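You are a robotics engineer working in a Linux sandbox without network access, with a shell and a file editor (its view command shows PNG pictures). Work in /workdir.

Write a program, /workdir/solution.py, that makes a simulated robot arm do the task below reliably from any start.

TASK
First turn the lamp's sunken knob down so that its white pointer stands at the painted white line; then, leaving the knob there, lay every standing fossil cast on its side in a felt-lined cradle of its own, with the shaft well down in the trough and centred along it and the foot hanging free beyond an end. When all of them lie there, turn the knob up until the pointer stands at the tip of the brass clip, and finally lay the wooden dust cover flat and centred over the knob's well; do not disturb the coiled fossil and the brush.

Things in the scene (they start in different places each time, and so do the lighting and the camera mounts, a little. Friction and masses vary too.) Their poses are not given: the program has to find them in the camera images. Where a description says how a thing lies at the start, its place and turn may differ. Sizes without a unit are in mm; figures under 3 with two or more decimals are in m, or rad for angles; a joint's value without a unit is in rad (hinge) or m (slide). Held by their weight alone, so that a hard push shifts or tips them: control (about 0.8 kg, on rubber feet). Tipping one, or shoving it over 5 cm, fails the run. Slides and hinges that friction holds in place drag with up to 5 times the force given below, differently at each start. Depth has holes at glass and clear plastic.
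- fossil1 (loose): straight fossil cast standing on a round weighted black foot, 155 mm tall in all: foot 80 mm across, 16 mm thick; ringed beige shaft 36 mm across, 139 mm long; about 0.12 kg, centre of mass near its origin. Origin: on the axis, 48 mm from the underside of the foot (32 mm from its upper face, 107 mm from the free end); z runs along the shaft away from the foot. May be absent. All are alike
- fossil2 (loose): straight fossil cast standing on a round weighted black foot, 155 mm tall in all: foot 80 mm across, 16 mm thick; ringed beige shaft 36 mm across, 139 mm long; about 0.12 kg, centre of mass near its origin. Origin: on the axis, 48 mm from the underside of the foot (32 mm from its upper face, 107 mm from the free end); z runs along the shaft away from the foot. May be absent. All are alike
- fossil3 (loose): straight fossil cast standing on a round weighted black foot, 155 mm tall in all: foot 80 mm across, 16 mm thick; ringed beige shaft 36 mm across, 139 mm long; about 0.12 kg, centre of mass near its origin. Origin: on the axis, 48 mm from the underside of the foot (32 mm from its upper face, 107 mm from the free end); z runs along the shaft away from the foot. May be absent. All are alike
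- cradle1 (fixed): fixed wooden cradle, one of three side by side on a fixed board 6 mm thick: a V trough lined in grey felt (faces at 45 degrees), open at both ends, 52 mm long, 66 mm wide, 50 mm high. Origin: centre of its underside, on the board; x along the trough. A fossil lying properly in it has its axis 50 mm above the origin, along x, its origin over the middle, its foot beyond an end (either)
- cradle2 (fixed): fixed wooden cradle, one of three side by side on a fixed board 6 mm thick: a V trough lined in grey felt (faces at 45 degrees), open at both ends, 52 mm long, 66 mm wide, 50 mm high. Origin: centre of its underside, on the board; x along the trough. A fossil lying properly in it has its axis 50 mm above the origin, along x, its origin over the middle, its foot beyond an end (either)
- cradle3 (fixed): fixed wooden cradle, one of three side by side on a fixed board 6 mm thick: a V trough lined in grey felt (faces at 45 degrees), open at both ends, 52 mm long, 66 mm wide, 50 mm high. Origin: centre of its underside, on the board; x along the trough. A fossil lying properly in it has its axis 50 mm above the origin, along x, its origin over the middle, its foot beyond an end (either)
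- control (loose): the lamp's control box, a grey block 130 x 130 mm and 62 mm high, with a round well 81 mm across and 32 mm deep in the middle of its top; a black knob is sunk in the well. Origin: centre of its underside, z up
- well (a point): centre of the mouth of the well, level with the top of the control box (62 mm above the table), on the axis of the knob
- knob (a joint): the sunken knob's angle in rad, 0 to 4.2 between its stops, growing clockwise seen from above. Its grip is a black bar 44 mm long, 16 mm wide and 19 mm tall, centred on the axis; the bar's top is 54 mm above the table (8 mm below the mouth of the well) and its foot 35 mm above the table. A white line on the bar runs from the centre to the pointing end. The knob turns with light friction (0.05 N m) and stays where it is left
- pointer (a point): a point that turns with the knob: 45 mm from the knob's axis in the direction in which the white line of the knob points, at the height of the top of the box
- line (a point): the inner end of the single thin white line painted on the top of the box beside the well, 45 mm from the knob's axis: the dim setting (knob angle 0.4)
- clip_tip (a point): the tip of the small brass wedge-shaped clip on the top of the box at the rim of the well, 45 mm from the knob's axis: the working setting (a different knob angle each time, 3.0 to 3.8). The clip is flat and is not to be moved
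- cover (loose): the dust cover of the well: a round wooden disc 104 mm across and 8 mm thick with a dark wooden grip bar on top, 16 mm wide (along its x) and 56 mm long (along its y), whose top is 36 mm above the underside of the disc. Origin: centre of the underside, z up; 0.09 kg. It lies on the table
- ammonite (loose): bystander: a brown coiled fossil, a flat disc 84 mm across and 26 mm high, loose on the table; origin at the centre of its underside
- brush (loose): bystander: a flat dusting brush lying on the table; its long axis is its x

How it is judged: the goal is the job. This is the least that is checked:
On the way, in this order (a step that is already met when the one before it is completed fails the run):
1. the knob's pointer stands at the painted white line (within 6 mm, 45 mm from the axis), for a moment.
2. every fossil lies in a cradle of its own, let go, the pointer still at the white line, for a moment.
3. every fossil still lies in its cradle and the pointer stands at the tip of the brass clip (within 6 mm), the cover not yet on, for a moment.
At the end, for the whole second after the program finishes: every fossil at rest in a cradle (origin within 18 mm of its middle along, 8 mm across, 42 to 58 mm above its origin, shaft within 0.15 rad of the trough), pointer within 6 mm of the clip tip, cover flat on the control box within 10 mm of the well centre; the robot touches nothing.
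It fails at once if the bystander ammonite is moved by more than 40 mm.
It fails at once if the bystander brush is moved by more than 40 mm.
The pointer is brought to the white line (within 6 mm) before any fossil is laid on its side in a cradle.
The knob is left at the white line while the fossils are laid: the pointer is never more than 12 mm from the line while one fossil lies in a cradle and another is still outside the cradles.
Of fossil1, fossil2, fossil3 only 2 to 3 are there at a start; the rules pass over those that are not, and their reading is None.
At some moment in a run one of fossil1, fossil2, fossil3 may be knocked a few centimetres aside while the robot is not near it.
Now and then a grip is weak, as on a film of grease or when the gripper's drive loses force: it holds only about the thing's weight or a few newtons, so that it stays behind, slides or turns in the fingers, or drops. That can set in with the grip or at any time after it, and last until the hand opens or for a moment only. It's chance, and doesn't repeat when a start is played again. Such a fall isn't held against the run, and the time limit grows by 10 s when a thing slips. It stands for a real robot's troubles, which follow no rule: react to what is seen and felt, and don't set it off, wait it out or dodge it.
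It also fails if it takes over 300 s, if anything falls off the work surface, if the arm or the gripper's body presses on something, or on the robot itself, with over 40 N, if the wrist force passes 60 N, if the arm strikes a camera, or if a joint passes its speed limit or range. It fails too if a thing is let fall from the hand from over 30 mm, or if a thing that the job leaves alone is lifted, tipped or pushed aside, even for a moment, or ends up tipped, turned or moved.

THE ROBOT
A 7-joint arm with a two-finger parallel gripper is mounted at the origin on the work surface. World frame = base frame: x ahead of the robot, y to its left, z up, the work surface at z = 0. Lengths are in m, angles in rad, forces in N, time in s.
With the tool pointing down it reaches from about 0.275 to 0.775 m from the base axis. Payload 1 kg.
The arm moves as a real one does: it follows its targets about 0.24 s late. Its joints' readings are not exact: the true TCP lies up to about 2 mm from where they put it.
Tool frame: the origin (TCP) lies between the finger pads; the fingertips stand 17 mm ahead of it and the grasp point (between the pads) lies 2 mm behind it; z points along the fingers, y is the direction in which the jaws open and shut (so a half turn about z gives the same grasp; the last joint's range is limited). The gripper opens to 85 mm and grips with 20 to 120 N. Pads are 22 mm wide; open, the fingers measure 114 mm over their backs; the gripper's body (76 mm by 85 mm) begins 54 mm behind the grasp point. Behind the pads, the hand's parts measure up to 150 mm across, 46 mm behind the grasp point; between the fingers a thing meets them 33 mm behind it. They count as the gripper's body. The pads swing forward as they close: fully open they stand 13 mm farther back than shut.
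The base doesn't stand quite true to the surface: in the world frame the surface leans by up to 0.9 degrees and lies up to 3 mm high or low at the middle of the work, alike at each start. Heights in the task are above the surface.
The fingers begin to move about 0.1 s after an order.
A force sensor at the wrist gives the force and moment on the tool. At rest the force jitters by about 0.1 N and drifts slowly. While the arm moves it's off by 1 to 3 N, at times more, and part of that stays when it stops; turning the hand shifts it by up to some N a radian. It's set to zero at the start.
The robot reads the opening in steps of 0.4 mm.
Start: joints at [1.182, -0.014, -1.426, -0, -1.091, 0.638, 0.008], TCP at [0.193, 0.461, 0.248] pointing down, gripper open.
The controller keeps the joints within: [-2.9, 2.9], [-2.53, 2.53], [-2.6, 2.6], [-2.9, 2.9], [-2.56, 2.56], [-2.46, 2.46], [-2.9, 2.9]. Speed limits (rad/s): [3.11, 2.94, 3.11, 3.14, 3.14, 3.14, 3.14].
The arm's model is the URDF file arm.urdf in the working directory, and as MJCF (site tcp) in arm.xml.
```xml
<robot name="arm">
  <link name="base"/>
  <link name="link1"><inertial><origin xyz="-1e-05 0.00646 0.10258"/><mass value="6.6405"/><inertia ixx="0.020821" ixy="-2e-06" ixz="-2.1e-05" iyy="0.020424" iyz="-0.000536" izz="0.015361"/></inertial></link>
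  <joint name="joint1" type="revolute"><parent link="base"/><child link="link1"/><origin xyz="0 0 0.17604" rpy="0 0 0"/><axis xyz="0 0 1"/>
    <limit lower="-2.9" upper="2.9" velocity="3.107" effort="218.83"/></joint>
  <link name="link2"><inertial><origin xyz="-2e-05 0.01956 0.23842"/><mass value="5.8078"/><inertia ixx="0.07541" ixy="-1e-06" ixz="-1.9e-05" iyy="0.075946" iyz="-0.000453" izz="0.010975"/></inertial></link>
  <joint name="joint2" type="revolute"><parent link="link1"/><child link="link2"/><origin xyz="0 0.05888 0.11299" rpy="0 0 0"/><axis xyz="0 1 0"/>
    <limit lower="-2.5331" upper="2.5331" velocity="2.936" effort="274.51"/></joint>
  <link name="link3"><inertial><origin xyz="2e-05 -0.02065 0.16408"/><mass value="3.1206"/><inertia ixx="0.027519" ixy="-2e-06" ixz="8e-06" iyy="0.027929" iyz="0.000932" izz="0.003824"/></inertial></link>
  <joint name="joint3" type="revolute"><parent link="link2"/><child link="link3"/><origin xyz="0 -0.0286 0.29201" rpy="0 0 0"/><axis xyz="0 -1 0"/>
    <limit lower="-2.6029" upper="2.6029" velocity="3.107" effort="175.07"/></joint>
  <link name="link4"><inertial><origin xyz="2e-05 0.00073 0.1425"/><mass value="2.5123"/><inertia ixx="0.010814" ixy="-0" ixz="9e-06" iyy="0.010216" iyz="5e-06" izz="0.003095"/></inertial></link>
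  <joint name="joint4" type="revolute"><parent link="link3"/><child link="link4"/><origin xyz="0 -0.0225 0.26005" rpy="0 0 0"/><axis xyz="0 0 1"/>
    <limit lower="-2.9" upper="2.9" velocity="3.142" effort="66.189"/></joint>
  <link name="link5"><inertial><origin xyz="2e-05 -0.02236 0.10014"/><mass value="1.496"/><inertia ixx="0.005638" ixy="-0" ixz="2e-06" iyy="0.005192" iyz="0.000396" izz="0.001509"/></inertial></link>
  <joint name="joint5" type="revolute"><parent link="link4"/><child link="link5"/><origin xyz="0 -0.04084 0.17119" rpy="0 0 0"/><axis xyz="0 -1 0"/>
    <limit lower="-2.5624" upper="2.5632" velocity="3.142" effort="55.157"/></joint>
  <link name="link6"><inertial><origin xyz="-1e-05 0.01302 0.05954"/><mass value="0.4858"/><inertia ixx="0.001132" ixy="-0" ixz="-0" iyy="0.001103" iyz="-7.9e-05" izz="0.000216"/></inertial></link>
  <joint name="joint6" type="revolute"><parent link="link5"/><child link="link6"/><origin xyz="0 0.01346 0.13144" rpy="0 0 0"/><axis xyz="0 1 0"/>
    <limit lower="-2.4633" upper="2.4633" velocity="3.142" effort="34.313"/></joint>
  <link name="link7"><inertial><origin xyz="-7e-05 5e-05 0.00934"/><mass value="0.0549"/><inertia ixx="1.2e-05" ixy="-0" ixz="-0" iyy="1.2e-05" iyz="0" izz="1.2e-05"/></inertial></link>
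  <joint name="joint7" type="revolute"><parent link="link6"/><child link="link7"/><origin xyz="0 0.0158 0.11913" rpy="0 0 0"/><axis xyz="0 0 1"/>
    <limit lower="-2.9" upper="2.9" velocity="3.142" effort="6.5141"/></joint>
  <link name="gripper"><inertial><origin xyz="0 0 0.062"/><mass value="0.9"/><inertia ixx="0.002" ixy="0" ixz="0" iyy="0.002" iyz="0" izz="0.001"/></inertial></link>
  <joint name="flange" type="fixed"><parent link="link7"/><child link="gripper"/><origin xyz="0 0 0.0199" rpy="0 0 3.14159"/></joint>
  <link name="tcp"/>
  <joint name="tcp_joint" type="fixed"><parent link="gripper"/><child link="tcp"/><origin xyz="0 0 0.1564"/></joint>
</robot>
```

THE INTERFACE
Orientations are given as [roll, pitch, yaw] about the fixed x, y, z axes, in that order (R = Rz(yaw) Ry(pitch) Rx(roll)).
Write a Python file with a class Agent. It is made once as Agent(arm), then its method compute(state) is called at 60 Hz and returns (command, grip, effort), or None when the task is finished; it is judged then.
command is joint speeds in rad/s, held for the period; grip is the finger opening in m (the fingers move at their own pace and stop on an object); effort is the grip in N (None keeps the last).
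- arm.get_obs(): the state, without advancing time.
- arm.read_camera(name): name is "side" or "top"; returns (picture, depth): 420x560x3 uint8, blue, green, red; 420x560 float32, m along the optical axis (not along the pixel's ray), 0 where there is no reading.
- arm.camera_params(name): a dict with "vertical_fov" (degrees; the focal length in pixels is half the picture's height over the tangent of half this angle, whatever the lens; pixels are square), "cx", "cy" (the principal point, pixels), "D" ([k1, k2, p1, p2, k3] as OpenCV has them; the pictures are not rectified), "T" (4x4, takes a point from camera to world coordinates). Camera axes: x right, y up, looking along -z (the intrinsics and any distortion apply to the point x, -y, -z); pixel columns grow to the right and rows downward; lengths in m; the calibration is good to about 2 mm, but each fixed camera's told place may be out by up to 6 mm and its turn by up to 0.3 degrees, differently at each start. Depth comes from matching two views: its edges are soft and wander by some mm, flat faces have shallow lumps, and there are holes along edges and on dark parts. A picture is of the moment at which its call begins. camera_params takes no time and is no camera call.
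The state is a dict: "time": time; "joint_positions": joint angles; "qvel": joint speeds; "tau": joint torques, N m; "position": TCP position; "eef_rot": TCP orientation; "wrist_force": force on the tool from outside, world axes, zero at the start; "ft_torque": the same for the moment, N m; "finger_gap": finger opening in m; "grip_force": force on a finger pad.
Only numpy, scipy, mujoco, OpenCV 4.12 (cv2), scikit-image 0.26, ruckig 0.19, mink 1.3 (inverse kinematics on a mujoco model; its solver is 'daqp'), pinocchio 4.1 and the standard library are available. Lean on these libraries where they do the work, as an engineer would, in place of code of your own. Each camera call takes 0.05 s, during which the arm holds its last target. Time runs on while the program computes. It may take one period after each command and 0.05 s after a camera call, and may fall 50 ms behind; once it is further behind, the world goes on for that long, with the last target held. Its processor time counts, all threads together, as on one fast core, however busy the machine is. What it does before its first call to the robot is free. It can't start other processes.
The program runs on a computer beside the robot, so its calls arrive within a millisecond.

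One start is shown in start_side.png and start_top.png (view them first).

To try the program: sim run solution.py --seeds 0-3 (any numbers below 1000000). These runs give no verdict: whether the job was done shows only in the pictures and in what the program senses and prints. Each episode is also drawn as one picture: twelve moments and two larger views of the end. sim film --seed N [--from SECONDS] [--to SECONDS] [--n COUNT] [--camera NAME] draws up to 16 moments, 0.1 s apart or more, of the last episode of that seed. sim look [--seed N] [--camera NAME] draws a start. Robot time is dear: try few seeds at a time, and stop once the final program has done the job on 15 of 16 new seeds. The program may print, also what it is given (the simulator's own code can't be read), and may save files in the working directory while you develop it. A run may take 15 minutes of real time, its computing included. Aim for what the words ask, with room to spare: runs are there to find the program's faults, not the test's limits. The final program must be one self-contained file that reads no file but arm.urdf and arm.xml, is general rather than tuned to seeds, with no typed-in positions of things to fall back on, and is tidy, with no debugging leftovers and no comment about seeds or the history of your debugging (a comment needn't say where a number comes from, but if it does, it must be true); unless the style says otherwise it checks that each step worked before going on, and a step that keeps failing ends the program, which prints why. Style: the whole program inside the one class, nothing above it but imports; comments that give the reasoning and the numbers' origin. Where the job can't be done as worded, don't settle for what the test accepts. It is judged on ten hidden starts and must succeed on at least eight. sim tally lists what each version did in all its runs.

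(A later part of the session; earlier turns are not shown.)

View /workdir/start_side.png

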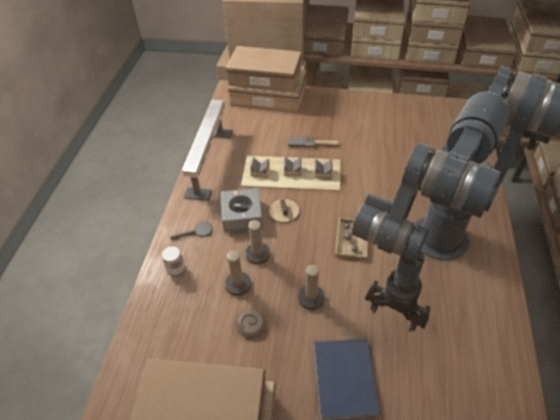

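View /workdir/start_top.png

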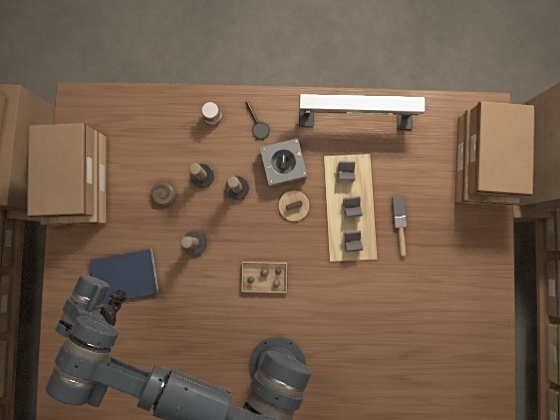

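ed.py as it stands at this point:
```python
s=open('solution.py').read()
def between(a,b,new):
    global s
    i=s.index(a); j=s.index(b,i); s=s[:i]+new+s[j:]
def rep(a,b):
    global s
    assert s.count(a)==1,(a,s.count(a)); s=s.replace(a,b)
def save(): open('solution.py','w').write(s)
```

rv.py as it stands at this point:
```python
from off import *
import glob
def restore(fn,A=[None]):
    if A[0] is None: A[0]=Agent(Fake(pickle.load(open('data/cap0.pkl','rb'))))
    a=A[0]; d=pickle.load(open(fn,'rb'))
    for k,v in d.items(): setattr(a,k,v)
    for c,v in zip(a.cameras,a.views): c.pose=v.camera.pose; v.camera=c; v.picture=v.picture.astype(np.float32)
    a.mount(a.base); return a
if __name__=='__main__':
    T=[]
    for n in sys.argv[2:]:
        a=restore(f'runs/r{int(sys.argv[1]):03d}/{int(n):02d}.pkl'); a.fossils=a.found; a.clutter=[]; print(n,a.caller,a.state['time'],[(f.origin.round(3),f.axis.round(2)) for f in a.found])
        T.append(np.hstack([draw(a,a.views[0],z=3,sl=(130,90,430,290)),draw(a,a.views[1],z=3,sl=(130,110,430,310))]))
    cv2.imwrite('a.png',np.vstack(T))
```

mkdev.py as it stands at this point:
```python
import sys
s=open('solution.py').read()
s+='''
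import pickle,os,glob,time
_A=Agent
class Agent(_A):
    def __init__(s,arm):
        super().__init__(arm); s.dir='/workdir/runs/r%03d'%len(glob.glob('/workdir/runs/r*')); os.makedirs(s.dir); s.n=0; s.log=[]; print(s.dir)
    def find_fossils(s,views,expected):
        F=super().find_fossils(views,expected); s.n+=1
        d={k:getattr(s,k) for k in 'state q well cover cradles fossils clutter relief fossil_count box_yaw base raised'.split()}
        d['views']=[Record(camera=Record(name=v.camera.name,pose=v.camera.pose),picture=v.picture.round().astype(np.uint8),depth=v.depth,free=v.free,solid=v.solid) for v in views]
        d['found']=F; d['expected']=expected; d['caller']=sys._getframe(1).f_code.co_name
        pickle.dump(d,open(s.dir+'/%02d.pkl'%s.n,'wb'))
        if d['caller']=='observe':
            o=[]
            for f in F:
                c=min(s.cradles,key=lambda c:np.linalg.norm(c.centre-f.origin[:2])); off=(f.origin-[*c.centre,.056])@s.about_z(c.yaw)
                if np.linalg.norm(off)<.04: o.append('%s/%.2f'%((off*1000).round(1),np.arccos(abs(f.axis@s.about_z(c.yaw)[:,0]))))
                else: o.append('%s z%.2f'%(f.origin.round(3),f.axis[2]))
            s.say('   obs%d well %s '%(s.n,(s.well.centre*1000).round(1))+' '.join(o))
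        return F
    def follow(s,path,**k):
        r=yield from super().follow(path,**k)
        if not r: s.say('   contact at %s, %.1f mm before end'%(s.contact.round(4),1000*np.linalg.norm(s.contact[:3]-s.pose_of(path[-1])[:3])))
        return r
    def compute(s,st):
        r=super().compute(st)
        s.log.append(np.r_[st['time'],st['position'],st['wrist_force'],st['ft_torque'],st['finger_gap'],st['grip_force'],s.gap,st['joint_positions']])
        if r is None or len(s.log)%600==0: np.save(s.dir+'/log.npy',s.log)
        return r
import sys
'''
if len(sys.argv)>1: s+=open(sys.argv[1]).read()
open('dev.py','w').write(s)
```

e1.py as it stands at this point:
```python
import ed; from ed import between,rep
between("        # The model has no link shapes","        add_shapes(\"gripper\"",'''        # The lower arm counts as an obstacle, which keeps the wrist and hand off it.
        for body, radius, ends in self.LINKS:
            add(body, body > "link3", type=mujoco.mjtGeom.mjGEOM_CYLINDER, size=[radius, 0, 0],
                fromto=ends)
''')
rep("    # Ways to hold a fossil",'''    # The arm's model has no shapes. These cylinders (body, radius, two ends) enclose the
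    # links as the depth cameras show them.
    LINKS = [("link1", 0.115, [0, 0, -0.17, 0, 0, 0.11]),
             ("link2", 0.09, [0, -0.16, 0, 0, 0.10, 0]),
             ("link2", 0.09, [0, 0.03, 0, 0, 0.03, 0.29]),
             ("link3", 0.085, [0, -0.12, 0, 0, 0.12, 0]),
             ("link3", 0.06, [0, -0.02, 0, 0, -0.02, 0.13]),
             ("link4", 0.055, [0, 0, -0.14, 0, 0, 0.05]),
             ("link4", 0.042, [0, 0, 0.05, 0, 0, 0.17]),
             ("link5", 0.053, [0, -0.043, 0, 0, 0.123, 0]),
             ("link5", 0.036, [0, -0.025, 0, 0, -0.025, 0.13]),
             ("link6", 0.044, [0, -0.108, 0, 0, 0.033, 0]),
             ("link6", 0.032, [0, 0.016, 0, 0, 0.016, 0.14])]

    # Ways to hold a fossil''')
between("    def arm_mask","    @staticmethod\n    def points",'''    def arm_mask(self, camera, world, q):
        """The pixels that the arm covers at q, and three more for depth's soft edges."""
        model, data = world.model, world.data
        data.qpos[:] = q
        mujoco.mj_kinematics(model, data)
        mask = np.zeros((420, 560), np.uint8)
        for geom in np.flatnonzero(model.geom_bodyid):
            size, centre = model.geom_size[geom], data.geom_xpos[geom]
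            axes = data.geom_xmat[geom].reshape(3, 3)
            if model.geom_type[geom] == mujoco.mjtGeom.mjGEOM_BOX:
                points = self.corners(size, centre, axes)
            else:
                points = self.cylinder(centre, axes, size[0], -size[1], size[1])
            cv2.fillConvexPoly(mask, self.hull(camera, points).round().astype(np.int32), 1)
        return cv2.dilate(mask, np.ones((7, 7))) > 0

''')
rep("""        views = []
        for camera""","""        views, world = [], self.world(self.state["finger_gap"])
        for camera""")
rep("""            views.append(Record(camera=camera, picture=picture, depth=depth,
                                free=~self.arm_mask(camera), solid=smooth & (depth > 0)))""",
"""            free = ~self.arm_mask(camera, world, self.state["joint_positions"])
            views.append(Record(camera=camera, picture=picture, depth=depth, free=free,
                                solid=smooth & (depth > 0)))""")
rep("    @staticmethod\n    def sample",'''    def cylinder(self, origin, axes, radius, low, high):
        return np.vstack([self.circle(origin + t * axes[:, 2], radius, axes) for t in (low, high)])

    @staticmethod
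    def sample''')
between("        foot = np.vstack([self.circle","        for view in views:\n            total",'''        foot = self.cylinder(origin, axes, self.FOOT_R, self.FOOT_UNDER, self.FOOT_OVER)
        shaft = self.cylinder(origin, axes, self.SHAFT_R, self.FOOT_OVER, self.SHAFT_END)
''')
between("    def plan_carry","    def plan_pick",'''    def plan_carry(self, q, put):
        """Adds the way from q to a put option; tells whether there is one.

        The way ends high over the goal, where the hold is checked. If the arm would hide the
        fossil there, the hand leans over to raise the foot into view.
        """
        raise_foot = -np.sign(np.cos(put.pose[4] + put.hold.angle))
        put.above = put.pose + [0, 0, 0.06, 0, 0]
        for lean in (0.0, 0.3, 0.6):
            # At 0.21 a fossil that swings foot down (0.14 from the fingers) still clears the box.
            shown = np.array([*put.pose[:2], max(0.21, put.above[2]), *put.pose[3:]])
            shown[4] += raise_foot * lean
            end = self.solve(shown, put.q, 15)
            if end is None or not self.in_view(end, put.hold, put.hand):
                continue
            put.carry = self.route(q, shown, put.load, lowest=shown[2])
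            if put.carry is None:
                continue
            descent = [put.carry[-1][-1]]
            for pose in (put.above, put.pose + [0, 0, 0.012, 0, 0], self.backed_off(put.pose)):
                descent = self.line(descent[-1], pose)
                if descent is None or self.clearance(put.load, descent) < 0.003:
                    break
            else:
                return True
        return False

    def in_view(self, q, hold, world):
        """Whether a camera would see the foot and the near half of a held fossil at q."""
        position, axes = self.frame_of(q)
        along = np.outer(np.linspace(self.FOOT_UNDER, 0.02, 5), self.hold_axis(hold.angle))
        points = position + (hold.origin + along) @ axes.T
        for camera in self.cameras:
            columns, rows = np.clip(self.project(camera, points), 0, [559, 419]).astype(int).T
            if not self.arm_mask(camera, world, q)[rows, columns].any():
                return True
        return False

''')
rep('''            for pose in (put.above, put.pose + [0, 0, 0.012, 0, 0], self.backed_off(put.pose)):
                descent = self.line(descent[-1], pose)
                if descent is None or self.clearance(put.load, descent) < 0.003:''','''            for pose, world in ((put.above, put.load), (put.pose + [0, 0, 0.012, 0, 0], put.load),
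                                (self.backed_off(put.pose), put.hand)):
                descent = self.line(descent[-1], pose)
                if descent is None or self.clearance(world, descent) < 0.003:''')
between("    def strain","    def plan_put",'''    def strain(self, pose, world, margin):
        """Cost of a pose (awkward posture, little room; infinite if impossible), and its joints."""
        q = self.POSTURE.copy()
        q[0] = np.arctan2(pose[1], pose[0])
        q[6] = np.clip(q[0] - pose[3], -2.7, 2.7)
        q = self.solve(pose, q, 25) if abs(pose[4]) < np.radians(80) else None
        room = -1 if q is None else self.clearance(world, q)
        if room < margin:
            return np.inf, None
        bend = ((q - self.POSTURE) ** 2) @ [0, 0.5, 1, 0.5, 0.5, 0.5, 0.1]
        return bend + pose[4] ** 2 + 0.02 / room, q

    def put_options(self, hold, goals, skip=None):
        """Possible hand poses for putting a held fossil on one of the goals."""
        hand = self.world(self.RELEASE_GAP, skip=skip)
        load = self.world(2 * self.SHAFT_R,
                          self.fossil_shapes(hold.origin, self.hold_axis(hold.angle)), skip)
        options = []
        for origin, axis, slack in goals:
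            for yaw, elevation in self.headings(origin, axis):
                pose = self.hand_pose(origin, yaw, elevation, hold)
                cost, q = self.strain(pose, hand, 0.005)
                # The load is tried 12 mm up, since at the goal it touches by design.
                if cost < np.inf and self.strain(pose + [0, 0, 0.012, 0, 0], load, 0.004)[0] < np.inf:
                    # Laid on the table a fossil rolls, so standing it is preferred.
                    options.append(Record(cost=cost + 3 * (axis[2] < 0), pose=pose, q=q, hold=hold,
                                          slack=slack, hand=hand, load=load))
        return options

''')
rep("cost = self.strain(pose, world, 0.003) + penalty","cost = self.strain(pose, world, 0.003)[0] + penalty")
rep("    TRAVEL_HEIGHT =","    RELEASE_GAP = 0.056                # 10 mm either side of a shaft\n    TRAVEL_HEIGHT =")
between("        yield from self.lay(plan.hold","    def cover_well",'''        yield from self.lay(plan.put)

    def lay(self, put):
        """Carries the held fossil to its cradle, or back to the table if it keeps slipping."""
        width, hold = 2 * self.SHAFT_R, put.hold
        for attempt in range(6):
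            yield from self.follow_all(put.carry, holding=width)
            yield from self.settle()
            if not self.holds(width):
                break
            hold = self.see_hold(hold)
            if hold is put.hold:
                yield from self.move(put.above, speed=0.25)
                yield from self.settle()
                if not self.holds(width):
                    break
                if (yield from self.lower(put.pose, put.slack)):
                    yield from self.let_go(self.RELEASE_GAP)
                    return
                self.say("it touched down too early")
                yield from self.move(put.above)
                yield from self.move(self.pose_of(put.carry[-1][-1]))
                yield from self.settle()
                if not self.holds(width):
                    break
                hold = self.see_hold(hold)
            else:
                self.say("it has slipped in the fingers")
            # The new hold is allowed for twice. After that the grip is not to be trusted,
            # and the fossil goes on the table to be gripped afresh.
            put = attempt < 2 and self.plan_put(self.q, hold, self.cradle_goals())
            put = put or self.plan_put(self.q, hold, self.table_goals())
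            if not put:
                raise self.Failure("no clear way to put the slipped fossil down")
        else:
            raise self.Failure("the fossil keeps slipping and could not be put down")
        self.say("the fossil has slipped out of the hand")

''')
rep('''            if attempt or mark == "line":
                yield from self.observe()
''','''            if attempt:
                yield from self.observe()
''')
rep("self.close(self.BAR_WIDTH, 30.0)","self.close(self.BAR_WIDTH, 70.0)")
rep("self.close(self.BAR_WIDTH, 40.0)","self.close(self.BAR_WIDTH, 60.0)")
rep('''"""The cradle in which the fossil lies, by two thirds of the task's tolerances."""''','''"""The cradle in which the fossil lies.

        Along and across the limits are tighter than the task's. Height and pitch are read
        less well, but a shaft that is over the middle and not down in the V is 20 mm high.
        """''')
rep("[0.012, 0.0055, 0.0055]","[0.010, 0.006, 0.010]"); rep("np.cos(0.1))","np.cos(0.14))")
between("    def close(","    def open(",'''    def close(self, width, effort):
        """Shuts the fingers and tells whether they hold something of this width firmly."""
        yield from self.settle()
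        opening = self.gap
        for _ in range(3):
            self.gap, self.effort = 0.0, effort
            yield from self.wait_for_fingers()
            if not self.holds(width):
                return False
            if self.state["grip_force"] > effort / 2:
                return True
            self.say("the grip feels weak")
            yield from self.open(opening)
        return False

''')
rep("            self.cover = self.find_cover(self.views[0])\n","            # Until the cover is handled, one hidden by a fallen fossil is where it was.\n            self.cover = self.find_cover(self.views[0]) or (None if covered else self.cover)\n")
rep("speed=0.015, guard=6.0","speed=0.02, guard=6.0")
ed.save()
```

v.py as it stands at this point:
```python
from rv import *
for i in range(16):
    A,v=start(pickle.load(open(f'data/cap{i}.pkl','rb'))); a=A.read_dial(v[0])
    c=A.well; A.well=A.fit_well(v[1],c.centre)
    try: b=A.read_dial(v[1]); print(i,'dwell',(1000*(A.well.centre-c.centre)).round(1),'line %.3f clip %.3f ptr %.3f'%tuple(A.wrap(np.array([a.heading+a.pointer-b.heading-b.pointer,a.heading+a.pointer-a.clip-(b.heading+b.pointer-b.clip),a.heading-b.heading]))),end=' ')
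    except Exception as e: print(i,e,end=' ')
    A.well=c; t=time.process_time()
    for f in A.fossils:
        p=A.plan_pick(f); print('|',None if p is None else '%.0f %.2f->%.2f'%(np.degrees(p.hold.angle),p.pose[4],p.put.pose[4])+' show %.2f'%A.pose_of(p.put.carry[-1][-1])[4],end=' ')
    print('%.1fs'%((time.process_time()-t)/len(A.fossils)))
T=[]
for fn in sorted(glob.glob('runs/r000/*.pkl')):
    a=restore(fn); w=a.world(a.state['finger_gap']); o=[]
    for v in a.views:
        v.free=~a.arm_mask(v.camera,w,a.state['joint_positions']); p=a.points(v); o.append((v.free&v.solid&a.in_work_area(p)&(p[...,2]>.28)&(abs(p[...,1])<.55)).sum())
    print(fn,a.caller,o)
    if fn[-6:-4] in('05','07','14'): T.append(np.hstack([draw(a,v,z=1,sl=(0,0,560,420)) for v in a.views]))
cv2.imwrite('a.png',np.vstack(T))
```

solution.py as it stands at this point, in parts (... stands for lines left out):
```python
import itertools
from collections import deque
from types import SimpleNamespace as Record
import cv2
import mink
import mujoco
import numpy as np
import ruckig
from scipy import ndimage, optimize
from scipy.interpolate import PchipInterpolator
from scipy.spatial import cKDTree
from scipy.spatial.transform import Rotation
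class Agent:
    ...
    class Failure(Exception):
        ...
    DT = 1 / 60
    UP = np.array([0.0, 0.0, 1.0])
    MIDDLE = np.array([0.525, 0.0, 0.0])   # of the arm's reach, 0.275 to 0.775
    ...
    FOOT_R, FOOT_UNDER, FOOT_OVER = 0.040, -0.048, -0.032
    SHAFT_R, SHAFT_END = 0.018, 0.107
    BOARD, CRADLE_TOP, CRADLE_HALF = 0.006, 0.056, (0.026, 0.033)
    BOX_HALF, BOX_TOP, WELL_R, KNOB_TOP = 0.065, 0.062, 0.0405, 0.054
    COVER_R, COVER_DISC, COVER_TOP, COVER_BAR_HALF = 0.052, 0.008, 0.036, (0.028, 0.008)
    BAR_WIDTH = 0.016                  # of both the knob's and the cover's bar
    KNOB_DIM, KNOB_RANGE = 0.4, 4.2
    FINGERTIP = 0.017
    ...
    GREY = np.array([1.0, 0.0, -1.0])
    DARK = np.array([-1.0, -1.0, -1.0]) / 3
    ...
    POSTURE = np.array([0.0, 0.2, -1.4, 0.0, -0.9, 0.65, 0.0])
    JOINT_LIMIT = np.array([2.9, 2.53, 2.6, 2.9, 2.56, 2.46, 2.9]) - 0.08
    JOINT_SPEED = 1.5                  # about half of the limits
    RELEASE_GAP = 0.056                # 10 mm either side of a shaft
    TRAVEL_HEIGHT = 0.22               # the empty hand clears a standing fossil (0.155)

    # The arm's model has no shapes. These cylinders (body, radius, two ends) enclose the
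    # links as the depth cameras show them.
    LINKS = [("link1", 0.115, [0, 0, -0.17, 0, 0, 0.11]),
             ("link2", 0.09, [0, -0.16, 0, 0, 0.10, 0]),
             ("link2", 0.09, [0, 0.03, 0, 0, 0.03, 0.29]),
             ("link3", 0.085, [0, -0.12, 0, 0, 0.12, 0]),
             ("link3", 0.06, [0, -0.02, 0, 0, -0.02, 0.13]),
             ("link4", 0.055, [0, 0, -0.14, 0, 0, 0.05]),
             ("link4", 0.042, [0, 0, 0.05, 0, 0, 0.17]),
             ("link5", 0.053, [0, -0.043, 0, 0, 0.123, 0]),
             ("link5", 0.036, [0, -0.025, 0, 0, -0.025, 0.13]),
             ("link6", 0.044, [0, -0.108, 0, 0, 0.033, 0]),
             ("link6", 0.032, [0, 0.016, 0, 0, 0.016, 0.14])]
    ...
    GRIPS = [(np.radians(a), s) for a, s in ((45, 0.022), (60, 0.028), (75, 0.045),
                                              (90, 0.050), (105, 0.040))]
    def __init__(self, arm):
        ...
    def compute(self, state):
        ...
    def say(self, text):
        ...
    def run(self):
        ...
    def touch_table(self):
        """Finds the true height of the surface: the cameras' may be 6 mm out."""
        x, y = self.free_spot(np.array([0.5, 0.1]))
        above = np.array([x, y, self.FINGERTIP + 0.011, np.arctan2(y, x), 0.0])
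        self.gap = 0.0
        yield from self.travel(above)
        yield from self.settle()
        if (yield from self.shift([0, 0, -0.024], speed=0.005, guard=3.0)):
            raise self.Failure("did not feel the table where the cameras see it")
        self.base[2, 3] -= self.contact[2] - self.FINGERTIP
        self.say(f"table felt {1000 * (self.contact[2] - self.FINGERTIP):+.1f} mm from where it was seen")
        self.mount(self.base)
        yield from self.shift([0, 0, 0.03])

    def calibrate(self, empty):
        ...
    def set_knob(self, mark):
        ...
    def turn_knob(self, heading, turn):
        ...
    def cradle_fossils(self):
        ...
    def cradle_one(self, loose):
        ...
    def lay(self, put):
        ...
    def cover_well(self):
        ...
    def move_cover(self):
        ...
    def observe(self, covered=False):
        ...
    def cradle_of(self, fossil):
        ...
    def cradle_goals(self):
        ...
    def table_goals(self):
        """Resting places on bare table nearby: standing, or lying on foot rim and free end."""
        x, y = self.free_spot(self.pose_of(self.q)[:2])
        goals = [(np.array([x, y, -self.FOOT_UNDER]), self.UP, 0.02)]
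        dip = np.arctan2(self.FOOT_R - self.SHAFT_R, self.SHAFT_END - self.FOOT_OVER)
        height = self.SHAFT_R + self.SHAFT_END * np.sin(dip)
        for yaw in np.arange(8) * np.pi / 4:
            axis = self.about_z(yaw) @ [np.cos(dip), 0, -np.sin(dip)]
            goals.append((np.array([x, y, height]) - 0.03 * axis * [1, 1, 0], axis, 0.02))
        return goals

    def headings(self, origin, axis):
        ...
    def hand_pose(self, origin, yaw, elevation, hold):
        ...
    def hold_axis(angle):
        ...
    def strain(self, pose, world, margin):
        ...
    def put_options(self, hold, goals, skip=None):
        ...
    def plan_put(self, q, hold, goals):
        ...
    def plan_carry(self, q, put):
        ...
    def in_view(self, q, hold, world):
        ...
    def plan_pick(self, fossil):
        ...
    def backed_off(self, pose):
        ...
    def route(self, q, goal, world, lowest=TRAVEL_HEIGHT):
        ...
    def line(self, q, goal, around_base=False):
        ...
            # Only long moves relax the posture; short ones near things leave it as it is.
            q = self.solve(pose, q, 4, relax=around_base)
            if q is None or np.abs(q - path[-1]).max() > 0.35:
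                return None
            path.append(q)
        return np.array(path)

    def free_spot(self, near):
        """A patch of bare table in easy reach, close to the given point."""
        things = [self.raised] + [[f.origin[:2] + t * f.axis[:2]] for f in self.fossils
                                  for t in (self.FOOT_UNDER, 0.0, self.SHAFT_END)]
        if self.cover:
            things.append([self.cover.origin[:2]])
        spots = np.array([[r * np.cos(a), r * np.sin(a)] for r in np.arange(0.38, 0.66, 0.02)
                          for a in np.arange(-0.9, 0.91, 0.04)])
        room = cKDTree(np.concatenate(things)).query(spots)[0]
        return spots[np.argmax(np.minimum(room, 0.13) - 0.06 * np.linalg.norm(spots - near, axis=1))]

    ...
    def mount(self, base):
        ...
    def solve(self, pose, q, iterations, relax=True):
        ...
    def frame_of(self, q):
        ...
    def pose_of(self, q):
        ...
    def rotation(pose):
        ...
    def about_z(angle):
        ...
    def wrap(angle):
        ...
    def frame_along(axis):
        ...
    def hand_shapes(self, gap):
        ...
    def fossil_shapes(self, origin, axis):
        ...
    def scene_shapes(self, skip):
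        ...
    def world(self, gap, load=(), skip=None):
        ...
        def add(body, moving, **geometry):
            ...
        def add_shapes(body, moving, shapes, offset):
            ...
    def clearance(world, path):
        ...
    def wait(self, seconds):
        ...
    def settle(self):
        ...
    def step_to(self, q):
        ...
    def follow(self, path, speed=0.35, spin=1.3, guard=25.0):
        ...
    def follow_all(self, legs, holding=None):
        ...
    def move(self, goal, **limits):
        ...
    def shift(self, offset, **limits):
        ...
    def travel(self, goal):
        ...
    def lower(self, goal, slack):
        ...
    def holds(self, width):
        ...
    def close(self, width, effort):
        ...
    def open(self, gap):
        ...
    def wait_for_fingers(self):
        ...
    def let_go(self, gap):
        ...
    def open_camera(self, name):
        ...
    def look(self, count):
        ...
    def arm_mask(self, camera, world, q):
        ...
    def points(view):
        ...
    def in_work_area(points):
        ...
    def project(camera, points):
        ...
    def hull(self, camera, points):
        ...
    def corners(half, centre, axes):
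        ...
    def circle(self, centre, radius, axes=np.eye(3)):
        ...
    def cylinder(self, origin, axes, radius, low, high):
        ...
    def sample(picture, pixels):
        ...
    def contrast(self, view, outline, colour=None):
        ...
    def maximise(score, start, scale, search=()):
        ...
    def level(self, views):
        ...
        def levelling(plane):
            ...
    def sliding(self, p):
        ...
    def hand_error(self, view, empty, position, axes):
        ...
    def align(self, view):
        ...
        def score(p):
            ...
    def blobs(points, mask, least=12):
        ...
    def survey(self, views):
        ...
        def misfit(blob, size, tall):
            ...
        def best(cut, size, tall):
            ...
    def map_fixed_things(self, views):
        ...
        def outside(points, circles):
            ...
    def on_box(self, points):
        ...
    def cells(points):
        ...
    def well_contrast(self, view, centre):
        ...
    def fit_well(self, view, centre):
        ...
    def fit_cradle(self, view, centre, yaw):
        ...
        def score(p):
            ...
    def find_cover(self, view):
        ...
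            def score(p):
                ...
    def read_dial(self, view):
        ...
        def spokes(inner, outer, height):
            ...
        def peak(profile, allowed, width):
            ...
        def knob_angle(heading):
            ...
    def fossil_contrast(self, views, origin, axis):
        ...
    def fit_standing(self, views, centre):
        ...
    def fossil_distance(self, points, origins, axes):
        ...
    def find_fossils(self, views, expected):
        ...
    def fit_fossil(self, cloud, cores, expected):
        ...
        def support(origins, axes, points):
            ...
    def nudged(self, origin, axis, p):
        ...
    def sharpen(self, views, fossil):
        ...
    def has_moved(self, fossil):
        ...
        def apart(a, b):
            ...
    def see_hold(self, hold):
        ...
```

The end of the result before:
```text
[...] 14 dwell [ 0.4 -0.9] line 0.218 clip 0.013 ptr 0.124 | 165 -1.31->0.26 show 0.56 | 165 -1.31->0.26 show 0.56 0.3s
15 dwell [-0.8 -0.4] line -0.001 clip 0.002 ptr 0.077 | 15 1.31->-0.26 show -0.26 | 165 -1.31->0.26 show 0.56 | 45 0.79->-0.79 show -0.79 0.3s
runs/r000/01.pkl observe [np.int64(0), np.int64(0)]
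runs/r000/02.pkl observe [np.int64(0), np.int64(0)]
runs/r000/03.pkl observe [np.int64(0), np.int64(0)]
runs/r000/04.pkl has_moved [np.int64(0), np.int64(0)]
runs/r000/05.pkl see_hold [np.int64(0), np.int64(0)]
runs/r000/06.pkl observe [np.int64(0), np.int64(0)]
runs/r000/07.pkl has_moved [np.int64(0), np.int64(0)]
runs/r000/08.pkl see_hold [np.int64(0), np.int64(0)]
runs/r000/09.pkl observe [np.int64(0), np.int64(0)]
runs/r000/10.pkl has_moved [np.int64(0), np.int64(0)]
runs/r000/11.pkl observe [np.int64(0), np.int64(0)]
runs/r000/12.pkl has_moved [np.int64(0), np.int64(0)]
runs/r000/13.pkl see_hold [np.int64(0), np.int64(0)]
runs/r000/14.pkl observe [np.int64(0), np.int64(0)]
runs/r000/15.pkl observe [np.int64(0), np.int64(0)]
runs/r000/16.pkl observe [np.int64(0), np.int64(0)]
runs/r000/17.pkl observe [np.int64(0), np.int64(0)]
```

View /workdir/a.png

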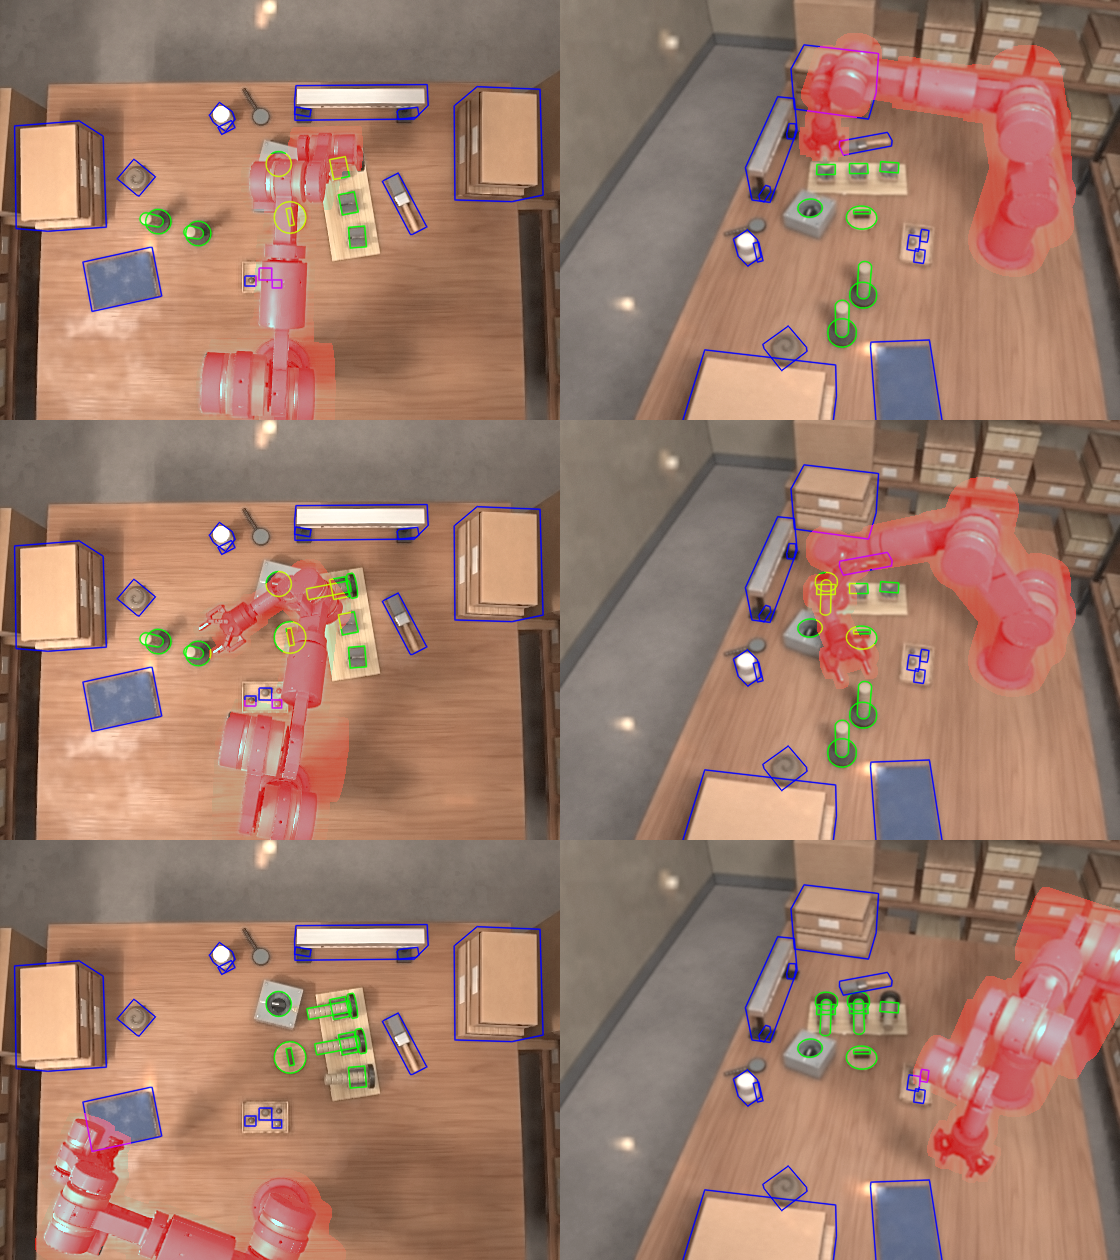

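```bash
cd /workdir; sed -i 's/("link3", 0.085, \[0, -0.12, 0, 0, 0.12, 0\])/("link3", 0.085, [0, -0.07, 0, 0, 0.17, 0])/' solution.py; sed -i "s|s.dir='/workdir/runs/r%03d'%len(glob.glob('/workdir/runs/r\*')); os.makedirs(s.dir);|s.dir=mk();|; s|^_A=Agent|_A=Agent\ndef mk():\n    for i in range(999):\n        try: os.mkdir('/workdir/runs/r%03d'%i); return '/workdir/runs/r%03d'%i\n        except FileExistsError: pass|" mkdev.py; python3 mkdev.py; time sim run dev.py --seeds 1-4
```

```text
seed 1: ran (10.38 s, 0.48 s of it while the program computed)
  peaks (forces smoothed over 0.04 s; joint_speed as a share of its limit): {'wrist_N': 10.31, 'joint_speed': 0.27}
  printed:
    /workdir/runs/r004
    [  8.5 s]    contact at [ 0.4605 -0.0092  0.0124 -0.0201  0.0013], 7.4 mm before end
    [  8.5 s] table felt -4.6 mm from where it was seen
    [  9.1 s] giving up: no clear way to [0.62 0.28 0.22 0.5  1.05]
seed 2: ran (8.88 s, 0.6 s of it while the program computed)
  peaks (forces smoothed over 0.04 s; joint_speed as a share of its limit): {'wrist_N': 13.34, 'joint_speed': 0.21}
  printed:
    /workdir/runs/r002
    [  7.0 s]    contact at [0.2596 0.2783 0.016  0.8197 0.0013], 11.0 mm before end
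    [  7.0 s] table felt -1.0 mm from where it was seen
    [  7.6 s] giving up: no clear way to [0.62 0.28 0.22 0.5  1.05]
seed 3: ran (10.22 s, 0.49 s of it while the program computed)
  peaks (forces smoothed over 0.04 s; joint_speed as a share of its limit): {'wrist_N': 11.23, 'joint_speed': 0.28}
  printed:
    /workdir/runs/r001
    [  8.3 s]    contact at [ 0.4398 -0.0264  0.0132 -0.0601  0.0012], 8.0 mm before end
    [  8.3 s] table felt -3.8 mm from where it was seen
    [  8.9 s] giving up: no clear way to [0.62 0.28 0.22 0.5  1.05]
seed 4: ran (11.16 s, 0.56 s of it while the program computed)
  peaks (forces smoothed over 0.04 s; joint_speed as a share of its limit): {'wrist_N': 12.6, 'joint_speed': 0.31}
  printed:
    /workdir/runs/r003
    [  9.2 s]    contact at [ 0.2483 -0.2884  0.0129 -0.8603  0.0012], 7.9 mm before end
    [  9.2 s] table felt -4.1 mm from where it was seen
    [  9.8 s] giving up: no clear way to [0.62 0.28 0.22 0.5  1.05]
seed 1 drawn, picture: /workdir/pics/film_24_1.png
seed 2 drawn, picture: /workdir/pics/film_24_2.png
seed 3 drawn, picture: /workdir/pics/film_24_3.png
seed 4 drawn, picture: /workdir/pics/film_24_4.png
4 run

real	0m11.527s
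user	0m0.027s
sys	0m0.000s
```

```bash
cd /workdir; cat > e1.py <<'E'
import ed; from ed import between,rep
rep('body > "link3"','body > "link4"')
rep("# The lower arm counts as an obstacle, which keeps the wrist and hand off it.","# The arm up to the forearm counts as an obstacle, which keeps the wrist and hand off it.")
rep("self.free_spot(np.array([0.5, 0.1]))","self.free_spot(self.MIDDLE[:2], 0.09)")
rep("self.free_spot(self.pose_of(self.q)[:2])","self.free_spot(self.pose_of(self.q)[:2], 0.13)")
rep("def free_spot(self, near):","def free_spot(self, near, radius):")
rep("np.minimum(room, 0.13)","np.minimum(room, radius)")
rep('"""A patch of bare table in easy reach, close to the given point."""','"""The middle of a patch of bare table in easy reach, close to the given point."""')
ed.save()
E
python3 e1.py; cat > v.py <<'E'
from rv import *
for i in range(16):
    A,v=start(pickle.load(open(f'data/cap{i}.pkl','rb'))); q=A.q; h=A.pose_of(q); x,y=A.free_spot(A.MIDDLE[:2],.09); o=[]
    W=A.well.centre
    for g in ([x,y,.028,np.arctan2(y,x),0],[.62,.28,.22,.5,1.05],[.48,.15,.22,1.4,-.9],[.48,-.15,.22,1.4,.9],[.62,-.25,.22,-.5,1.05],[*W,.093,-1,0],h,[*W,.093,2,0],h*[1,-1,1,-1,1],h):
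        r=A.route(q,np.array(g),A.world(.04)); o.append(r is not None)
        if r: q=r[-1][-1]
    print(i,round(x,2),round(y,2),all(o) or o)
E
python3 v.py && python3 mkdev.py && time sim run dev.py --seeds 1-4
```

```text
0 0.42 0.04 True
1 0.5 -0.01 True
2 0.53 -0.08 True
3 0.5 0.15 True
4 0.46 -0.06 True
5 0.48 -0.01 True
6 0.46 -0.05 True
7 0.42 0.04 True
8 0.52 -0.03 True
9 0.48 -0.01 True
10 0.5 -0.01 True
11 0.44 0.01 True
12 0.48 0.03 True
13 0.45 0.08 True
14 0.46 0.03 True
15 0.5 0.03 True
seed 1: ran (199.19 s, 6.47 s of it while the program computed)
  peaks (forces smoothed over 0.04 s; joint_speed as a share of its limit): {'wrist_N': 28.98, 'joint_speed': 0.47}
  printed:
    /workdir/runs/r008
    [  8.7 s]    contact at [ 0.5005 -0.01    0.0122 -0.02    0.0013], 7.2 mm before end
    [  8.7 s] table felt -4.8 mm from where it was seen
    [ 24.3 s] top camera was 10.0 mm out, misfit 1.2 mm
    [ 24.3 s] 2 fossils, well at [0.673 0.063]
    [ 24.3 s] pointer is 81.9 mm from the line
    [ 40.6 s]    obs1 well [672.7  66. ] [0.513 0.318 0.048] z1.00 [0.385 0.218 0.048] z1.00
    [ 40.6 s] pointer is 4.3 mm from the line
    [ 56.0 s]    obs2 well [674.3  65.9] [0.514 0.318 0.048] z1.00 [0.346 0.275 0.048] z1.00
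    [ 56.0 s] pointer is 1.7 mm from the line
    [ 56.0 s] taking the fossil at [0.346 0.275 0.048], axis [0. 0. 1.]
    [ 69.0 s] hold: turned -0.035 slid 0.0032 [-0.0047  0.0016  0.0051]
    [ 74.6 s]    contact at [ 0.5335 -0.2043  0.0581 -1.6522  0.2618], 6.1 mm before end
    [ 80.9 s]    obs5 well [674.4  66. ] [0.514 0.318 0.048] z1.00 [ 2.5  0.1 -4.6]/0.02
    [ 80.9 s] taking the fossil at [0.514 0.318 0.048], axis [0. 0. 1.]
    [ 94.2 s] hold: turned 0.153 slid -0.0071 [0.0068 0.0031 0.0019]
    [ 94.2 s] it has slipped in the fingers
    [ 96.0 s] hold: turned -0.130 slid 0.0059 [-0.0061  0.004   0.0012]
    [ 96.0 s] it has slipped in the fingers
    [ 97.8 s] hold: turned 0.116 slid 0.0092 [-0.0087  0.0025 -0.0028]
    [ 97.8 s] it has slipped in the fingers
    [100.7 s] hold: turned -0.201 slid -0.0067 [ 0.0068  0.0026 -0.0003]
    [100.7 s] it has slipped in the fingers
    [104.0 s] hold: turned 0.058 slid 0.0005 [-0.0009 -0.002   0.0011]
    [110.8 s]    contact at [ 0.4799 -0.0062  0.1122 -1.5905 -1.2477], 23.5 mm before end
    [117.3 s]    obs12 well [674.4  66. ] [ 2.8  0.  -3.7]/0.03 [ 0.484 -0.013  0.048] z1.00
    [117.3 s] taking the fossil at [ 0.484 -0.013  0.048], axis [0. 0. 1.]
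    [128.7 s] hold: turned -0.027 slid 0.0054 [-0.0064  0.001   0.0031]
    [128.7 s] it has slipped in the fingers
    [130.1 s] hold: turned 0.019 slid -0.0071 [0.0072 0.0007 0.0005]
    [130.1 s] it has slipped in the fingers
    [131.4 s] hold: turned 0.008 slid -0.0012 [0.0009 0.0003 0.0013]
    [137.3 s]    contact at [ 0.4068 -0.3153  0.0578  1.4607  0.271 ], 3.0 mm before end
    [143.9 s]    obs17 well [674.4  66. ] [ 2.4  0.2 -3.1]/0.04 [-5.2 -0.5 -0.4]/0.02
    [143.9 s] pointer is 131.7 mm from the clip
    [162.5 s]    obs18 well [676.2  70.5] [ 2.2  0.2 -2.6]/0.03 [-5.8  0.5 -1.8]/0.03
    [162.5 s] pointer is 3.7 mm from the clip
    [177.4 s]    obs19 well [677.7  71.6] [ 2.1  0.4 -3.5]/0.04 [-6.1  0.4 -0.3]/0.02
    [177.4 s] pointer is 1.5 mm from the clip
    [177.4 s] cover is 190.9 mm from its place
    [191.6 s]    contact at [ 6.7780e-01  7.1300e-02  9.0600e-02  1.1141e+00 -3.0000e-04], 2.6 mm before end
    [197.3 s]    obs20 well [677.7  71.6] [ 2.8  0.6 -4.6]/0.03 [-4.9  0.4 -1. ]/0.02
    [197.3 s] cover is 1.7 mm from its place
    [197.3 s] done
seed 2: ran (192.37 s, 7.44 s of it while the program computed)
  peaks (forces smoothed over 0.04 s; joint_speed as a share of its limit): {'wrist_N': 31.85, 'joint_speed': 0.46}
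  printed:
    /workdir/runs/r006
    [  8.4 s]    contact at [ 0.5353 -0.0754  0.0145 -0.1399  0.0013], 9.1 mm before end
    [  8.4 s] table felt -2.5 mm from where it was seen
    [ 24.2 s] top camera was 5.9 mm out, misfit 1.5 mm
    [ 24.2 s] 3 fossils, well at [0.615 0.087]
    [ 24.2 s] pointer is 87.7 mm from the line
    [ 40.4 s]    obs1 well [615.9  90.3] [0.562 0.398 0.048] z1.00 [0.372 0.339 0.048] z1.00 [0.458 0.192 0.048] z1.00
    [ 40.4 s] pointer is 0.2 mm from the line
    [ 40.4 s] taking the fossil at [0.458 0.192 0.048], axis [0. 0. 1.]
    [ 53.2 s] hold: turned -0.131 slid 0.0020 [-0.0024  0.0021  0.0012]
    [ 53.2 s] it has slipped in the fingers
    [ 55.0 s] hold: turned 0.130 slid 0.0075 [-0.0085  0.0025  0.001 ]
    [ 55.0 s] it has slipped in the fingers
    [ 56.9 s] hold: turned 0.008 slid -0.0105 [0.0108 0.003  0.0003]
    [ 56.9 s] it has slipped in the fingers
    [ 60.4 s] hold: turned -0.024 slid -0.0017 [ 0.0024 -0.003  -0.0023]
    [ 67.7 s]    contact at [ 0.3869 -0.1056  0.1107 -1.4377 -1.3167], 20.2 mm before end
    [ 74.1 s]    obs7 well [615.9  90.3] [0.372 0.339 0.048] z1.00 [0.534 0.434 0.048] z1.00 [ 0.39  -0.103  0.048] z1.00
    [ 74.1 s] taking the fossil at [ 0.39  -0.103  0.048], axis [0. 0. 1.]
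    [ 86.8 s] hold: turned 0.086 slid 0.0047 [-0.0054  0.0018  0.0019]
    [ 92.9 s]    contact at [ 0.5836 -0.1947  0.0561 -1.4252  0.2622], 4.1 mm before end
    [ 99.0 s]    obs10 well [615.8  90.4] [0.535 0.434 0.048] z1.00 [0.372 0.339 0.048] z1.00 [-3.3 -0.7 -3.5]/0.03
    [ 99.0 s] taking the fossil at [0.372 0.339 0.048], axis [0. 0. 1.]
    [112.1 s] hold: turned -0.030 slid 0.0034 [-0.0046  0.0064  0.0039]
    [117.7 s]    contact at [ 0.4633 -0.2043  0.0597 -1.408   0.2623], 7.8 mm before end
    [123.8 s]    obs13 well [615.8  90.4] [0.535 0.434 0.048] z1.00 [-2.3 -0.9 -3.1]/0.03 [-2.5 -0.8 -2.3]/0.06
    [123.8 s] taking the fossil at [0.535 0.434 0.048], axis [0. 0. 1.]
    [138.1 s] hold: turned 0.023 slid -0.0020 [-0.0031  0.     -0.0039]
    [144.7 s]    contact at [ 0.3713 -0.3564  0.052  -1.4353 -0.262 ], 0.4 mm before end
    [151.4 s]    obs16 well [615.8  90.4] [-2.1 -1.  -3.2]/0.03 [-2.7 -0.9 -3.2]/0.04 [ 3.8  0.4 -2.7]/0.06
    [151.4 s] pointer is 148.1 mm from the clip
    [170.4 s]    obs17 well [618.4  95.8] [-2.2 -0.9 -2.8]/0.03 [-2.7 -0.4 -1.8]/0.04 [ 3.4  0.7 -3.8]/0.06
    [170.4 s] pointer is 0.1 mm from the clip
    [170.4 s] cover is 193.7 mm from its place
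    [184.9 s]    contact at [6.183e-01 9.630e-02 9.120e-02 9.546e-01 5.000e-04], 3.3 mm before end
    [190.4 s]    obs18 well [618.4  95.8] [-2.1 -0.9 -2.9]/0.03 [-2.3 -0.7 -2.3]/0.04 [ 3.8  0.4 -3.4]/0.05
    [190.4 s] cover is 0.5 mm from its place
    [190.4 s] done
seed 3: ran (133.53 s, 4.02 s of it while the program computed)
  peaks (forces smoothed over 0.04 s; joint_speed as a share of its limit): {'wrist_N': 23.05, 'joint_speed': 0.46}
  printed:
    /workdir/runs/r005
    [  8.4 s]    contact at [ 0.4805 -0.0096  0.013  -0.0201  0.0013], 7.8 mm before end
    [  8.4 s] table felt -4.0 mm from where it was seen
    [ 24.1 s] top camera was 7.6 mm out, misfit 0.2 mm
    [ 24.1 s] 2 fossils, well at [0.605 0.148]
    [ 24.1 s] pointer is 91.9 mm from the line
    [ 40.4 s]    obs1 well [606.1 150.9] [0.481 0.428 0.048] z1.00 [0.562 0.387 0.048] z1.00
    [ 40.4 s] pointer is 0.0 mm from the line
    [ 40.4 s] taking the fossil at [0.562 0.387 0.048], axis [0. 0. 1.]
    [ 53.1 s] hold: turned 0.037 slid 0.0018 [ 0.002  -0.0044 -0.0005]
    [ 59.0 s]    contact at [ 0.582  -0.2063  0.0553  1.4209 -0.786 ], 3.3 mm before end
    [ 65.2 s]    obs4 well [606.2 150.8] [0.481 0.428 0.048] z1.00 [-1.8  1.2  0.2]/0.04
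    [ 65.2 s] taking the fossil at [0.481 0.428 0.048], axis [0. 0. 1.]
    [ 79.2 s] hold: turned -0.003 slid -0.0002 [ 0.     -0.001   0.0003]
    [ 85.5 s]    contact at [ 0.3273 -0.3416  0.0526 -1.7397 -0.7866], 0.8 mm before end
    [ 92.3 s]    obs7 well [606.2 150.8] [ 4.5 -1.1 -3.8]/0.04 [-1.6  0.9 -1. ]/0.10
    [ 92.3 s] pointer is 143.4 mm from the clip
    [110.9 s]    obs8 well [608.  156.4] [ 5.4 -4.8 -3.4]/0.02 [-1.8  0.7 -1.5]/0.07
    [110.9 s] pointer is 1.3 mm from the clip
    [110.9 s] cover is 207.7 mm from its place
    [131.6 s]    obs9 well [608.  156.4] [-5.6 -5.5 -6.7]/0.02 [-1.3  0.9 -0.8]/0.06
    [131.6 s] cover is 2.3 mm from its place
    [131.6 s] done
seed 4: ran (131.27 s, 3.83 s of it while the program computed)
  peaks (forces smoothed over 0.04 s; joint_speed as a share of its limit): {'wrist_N': 30.02, 'joint_speed': 0.46}
  printed:
    /workdir/runs/r007
    [  8.7 s]    contact at [ 0.4334 -0.0789  0.012  -0.1801  0.0012], 6.8 mm before end
    [  8.7 s] table felt -5.0 mm from where it was seen
    [ 24.5 s] top camera was 7.5 mm out, misfit 0.5 mm
    [ 24.5 s] 2 fossils, well at [0.57 0.09]
    [ 24.5 s] pointer is 88.4 mm from the line
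    [ 40.7 s]    obs1 well [570.5  92.5] [0.595 0.316 0.048] z1.00 [0.384 0.267 0.048] z1.00
    [ 40.7 s] pointer is 2.0 mm from the line
    [ 40.7 s] taking the fossil at [0.384 0.267 0.048], axis [0. 0. 1.]
    [ 53.5 s] hold: turned 0.005 slid 0.0005 [-0.0018  0.0085  0.005 ]
    [ 59.3 s]    contact at [ 0.6319 -0.1124  0.0574 -1.4077  0.262 ], 5.4 mm before end
    [ 65.5 s]    obs4 well [570.6  92.5] [ 4.6  1.1 -3.5]/0.07 [0.595 0.316 0.048] z1.00
    [ 65.5 s] taking the fossil at [0.595 0.316 0.048], axis [0. 0. 1.]
    [ 78.9 s] hold: turned 0.030 slid -0.0019 [-0.0023  0.0045 -0.0015]
    [ 84.9 s]    contact at [ 0.4346 -0.2786  0.0541 -1.3226 -0.2623], 2.1 mm before end
    [ 91.3 s]    obs7 well [570.5  92.5] [ 4.4  1.3 -2.9]/0.07 [-5.4  0.8 -3.1]/0.06
    [ 91.3 s] pointer is 132.0 mm from the clip
    [109.4 s]    obs8 well [572.6  97.2] [ 4.5  1.3 -5.1]/0.07 [-2.5 -0.1 -5.1]/0.06
    [109.4 s] pointer is 2.0 mm from the clip
    [109.4 s] cover is 166.8 mm from its place
    [123.9 s]    contact at [ 5.726e-01  9.730e-02  9.110e-02 -8.839e-01 -1.000e-04], 3.1 mm before end
    [129.4 s]    obs9 well [572.6  97.2] [ 4.4  1.3 -3.4]/0.07 [-1.6 -0.2 -5.3]/0.07
    [129.4 s] cover is 3.3 mm from its place
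    [129.4 s] done
seed 1 drawn, picture: /workdir/pics/film_28_1.png
seed 2 drawn, picture: /workdir/pics/film_28_2.png
seed 3 drawn, picture: /workdir/pics/film_28_3.png
seed 4 drawn, picture: /workdir/pics/film_28_4.png
4 run

real	2m47.577s
user	0m0.017s
sys	0m0.007s
```

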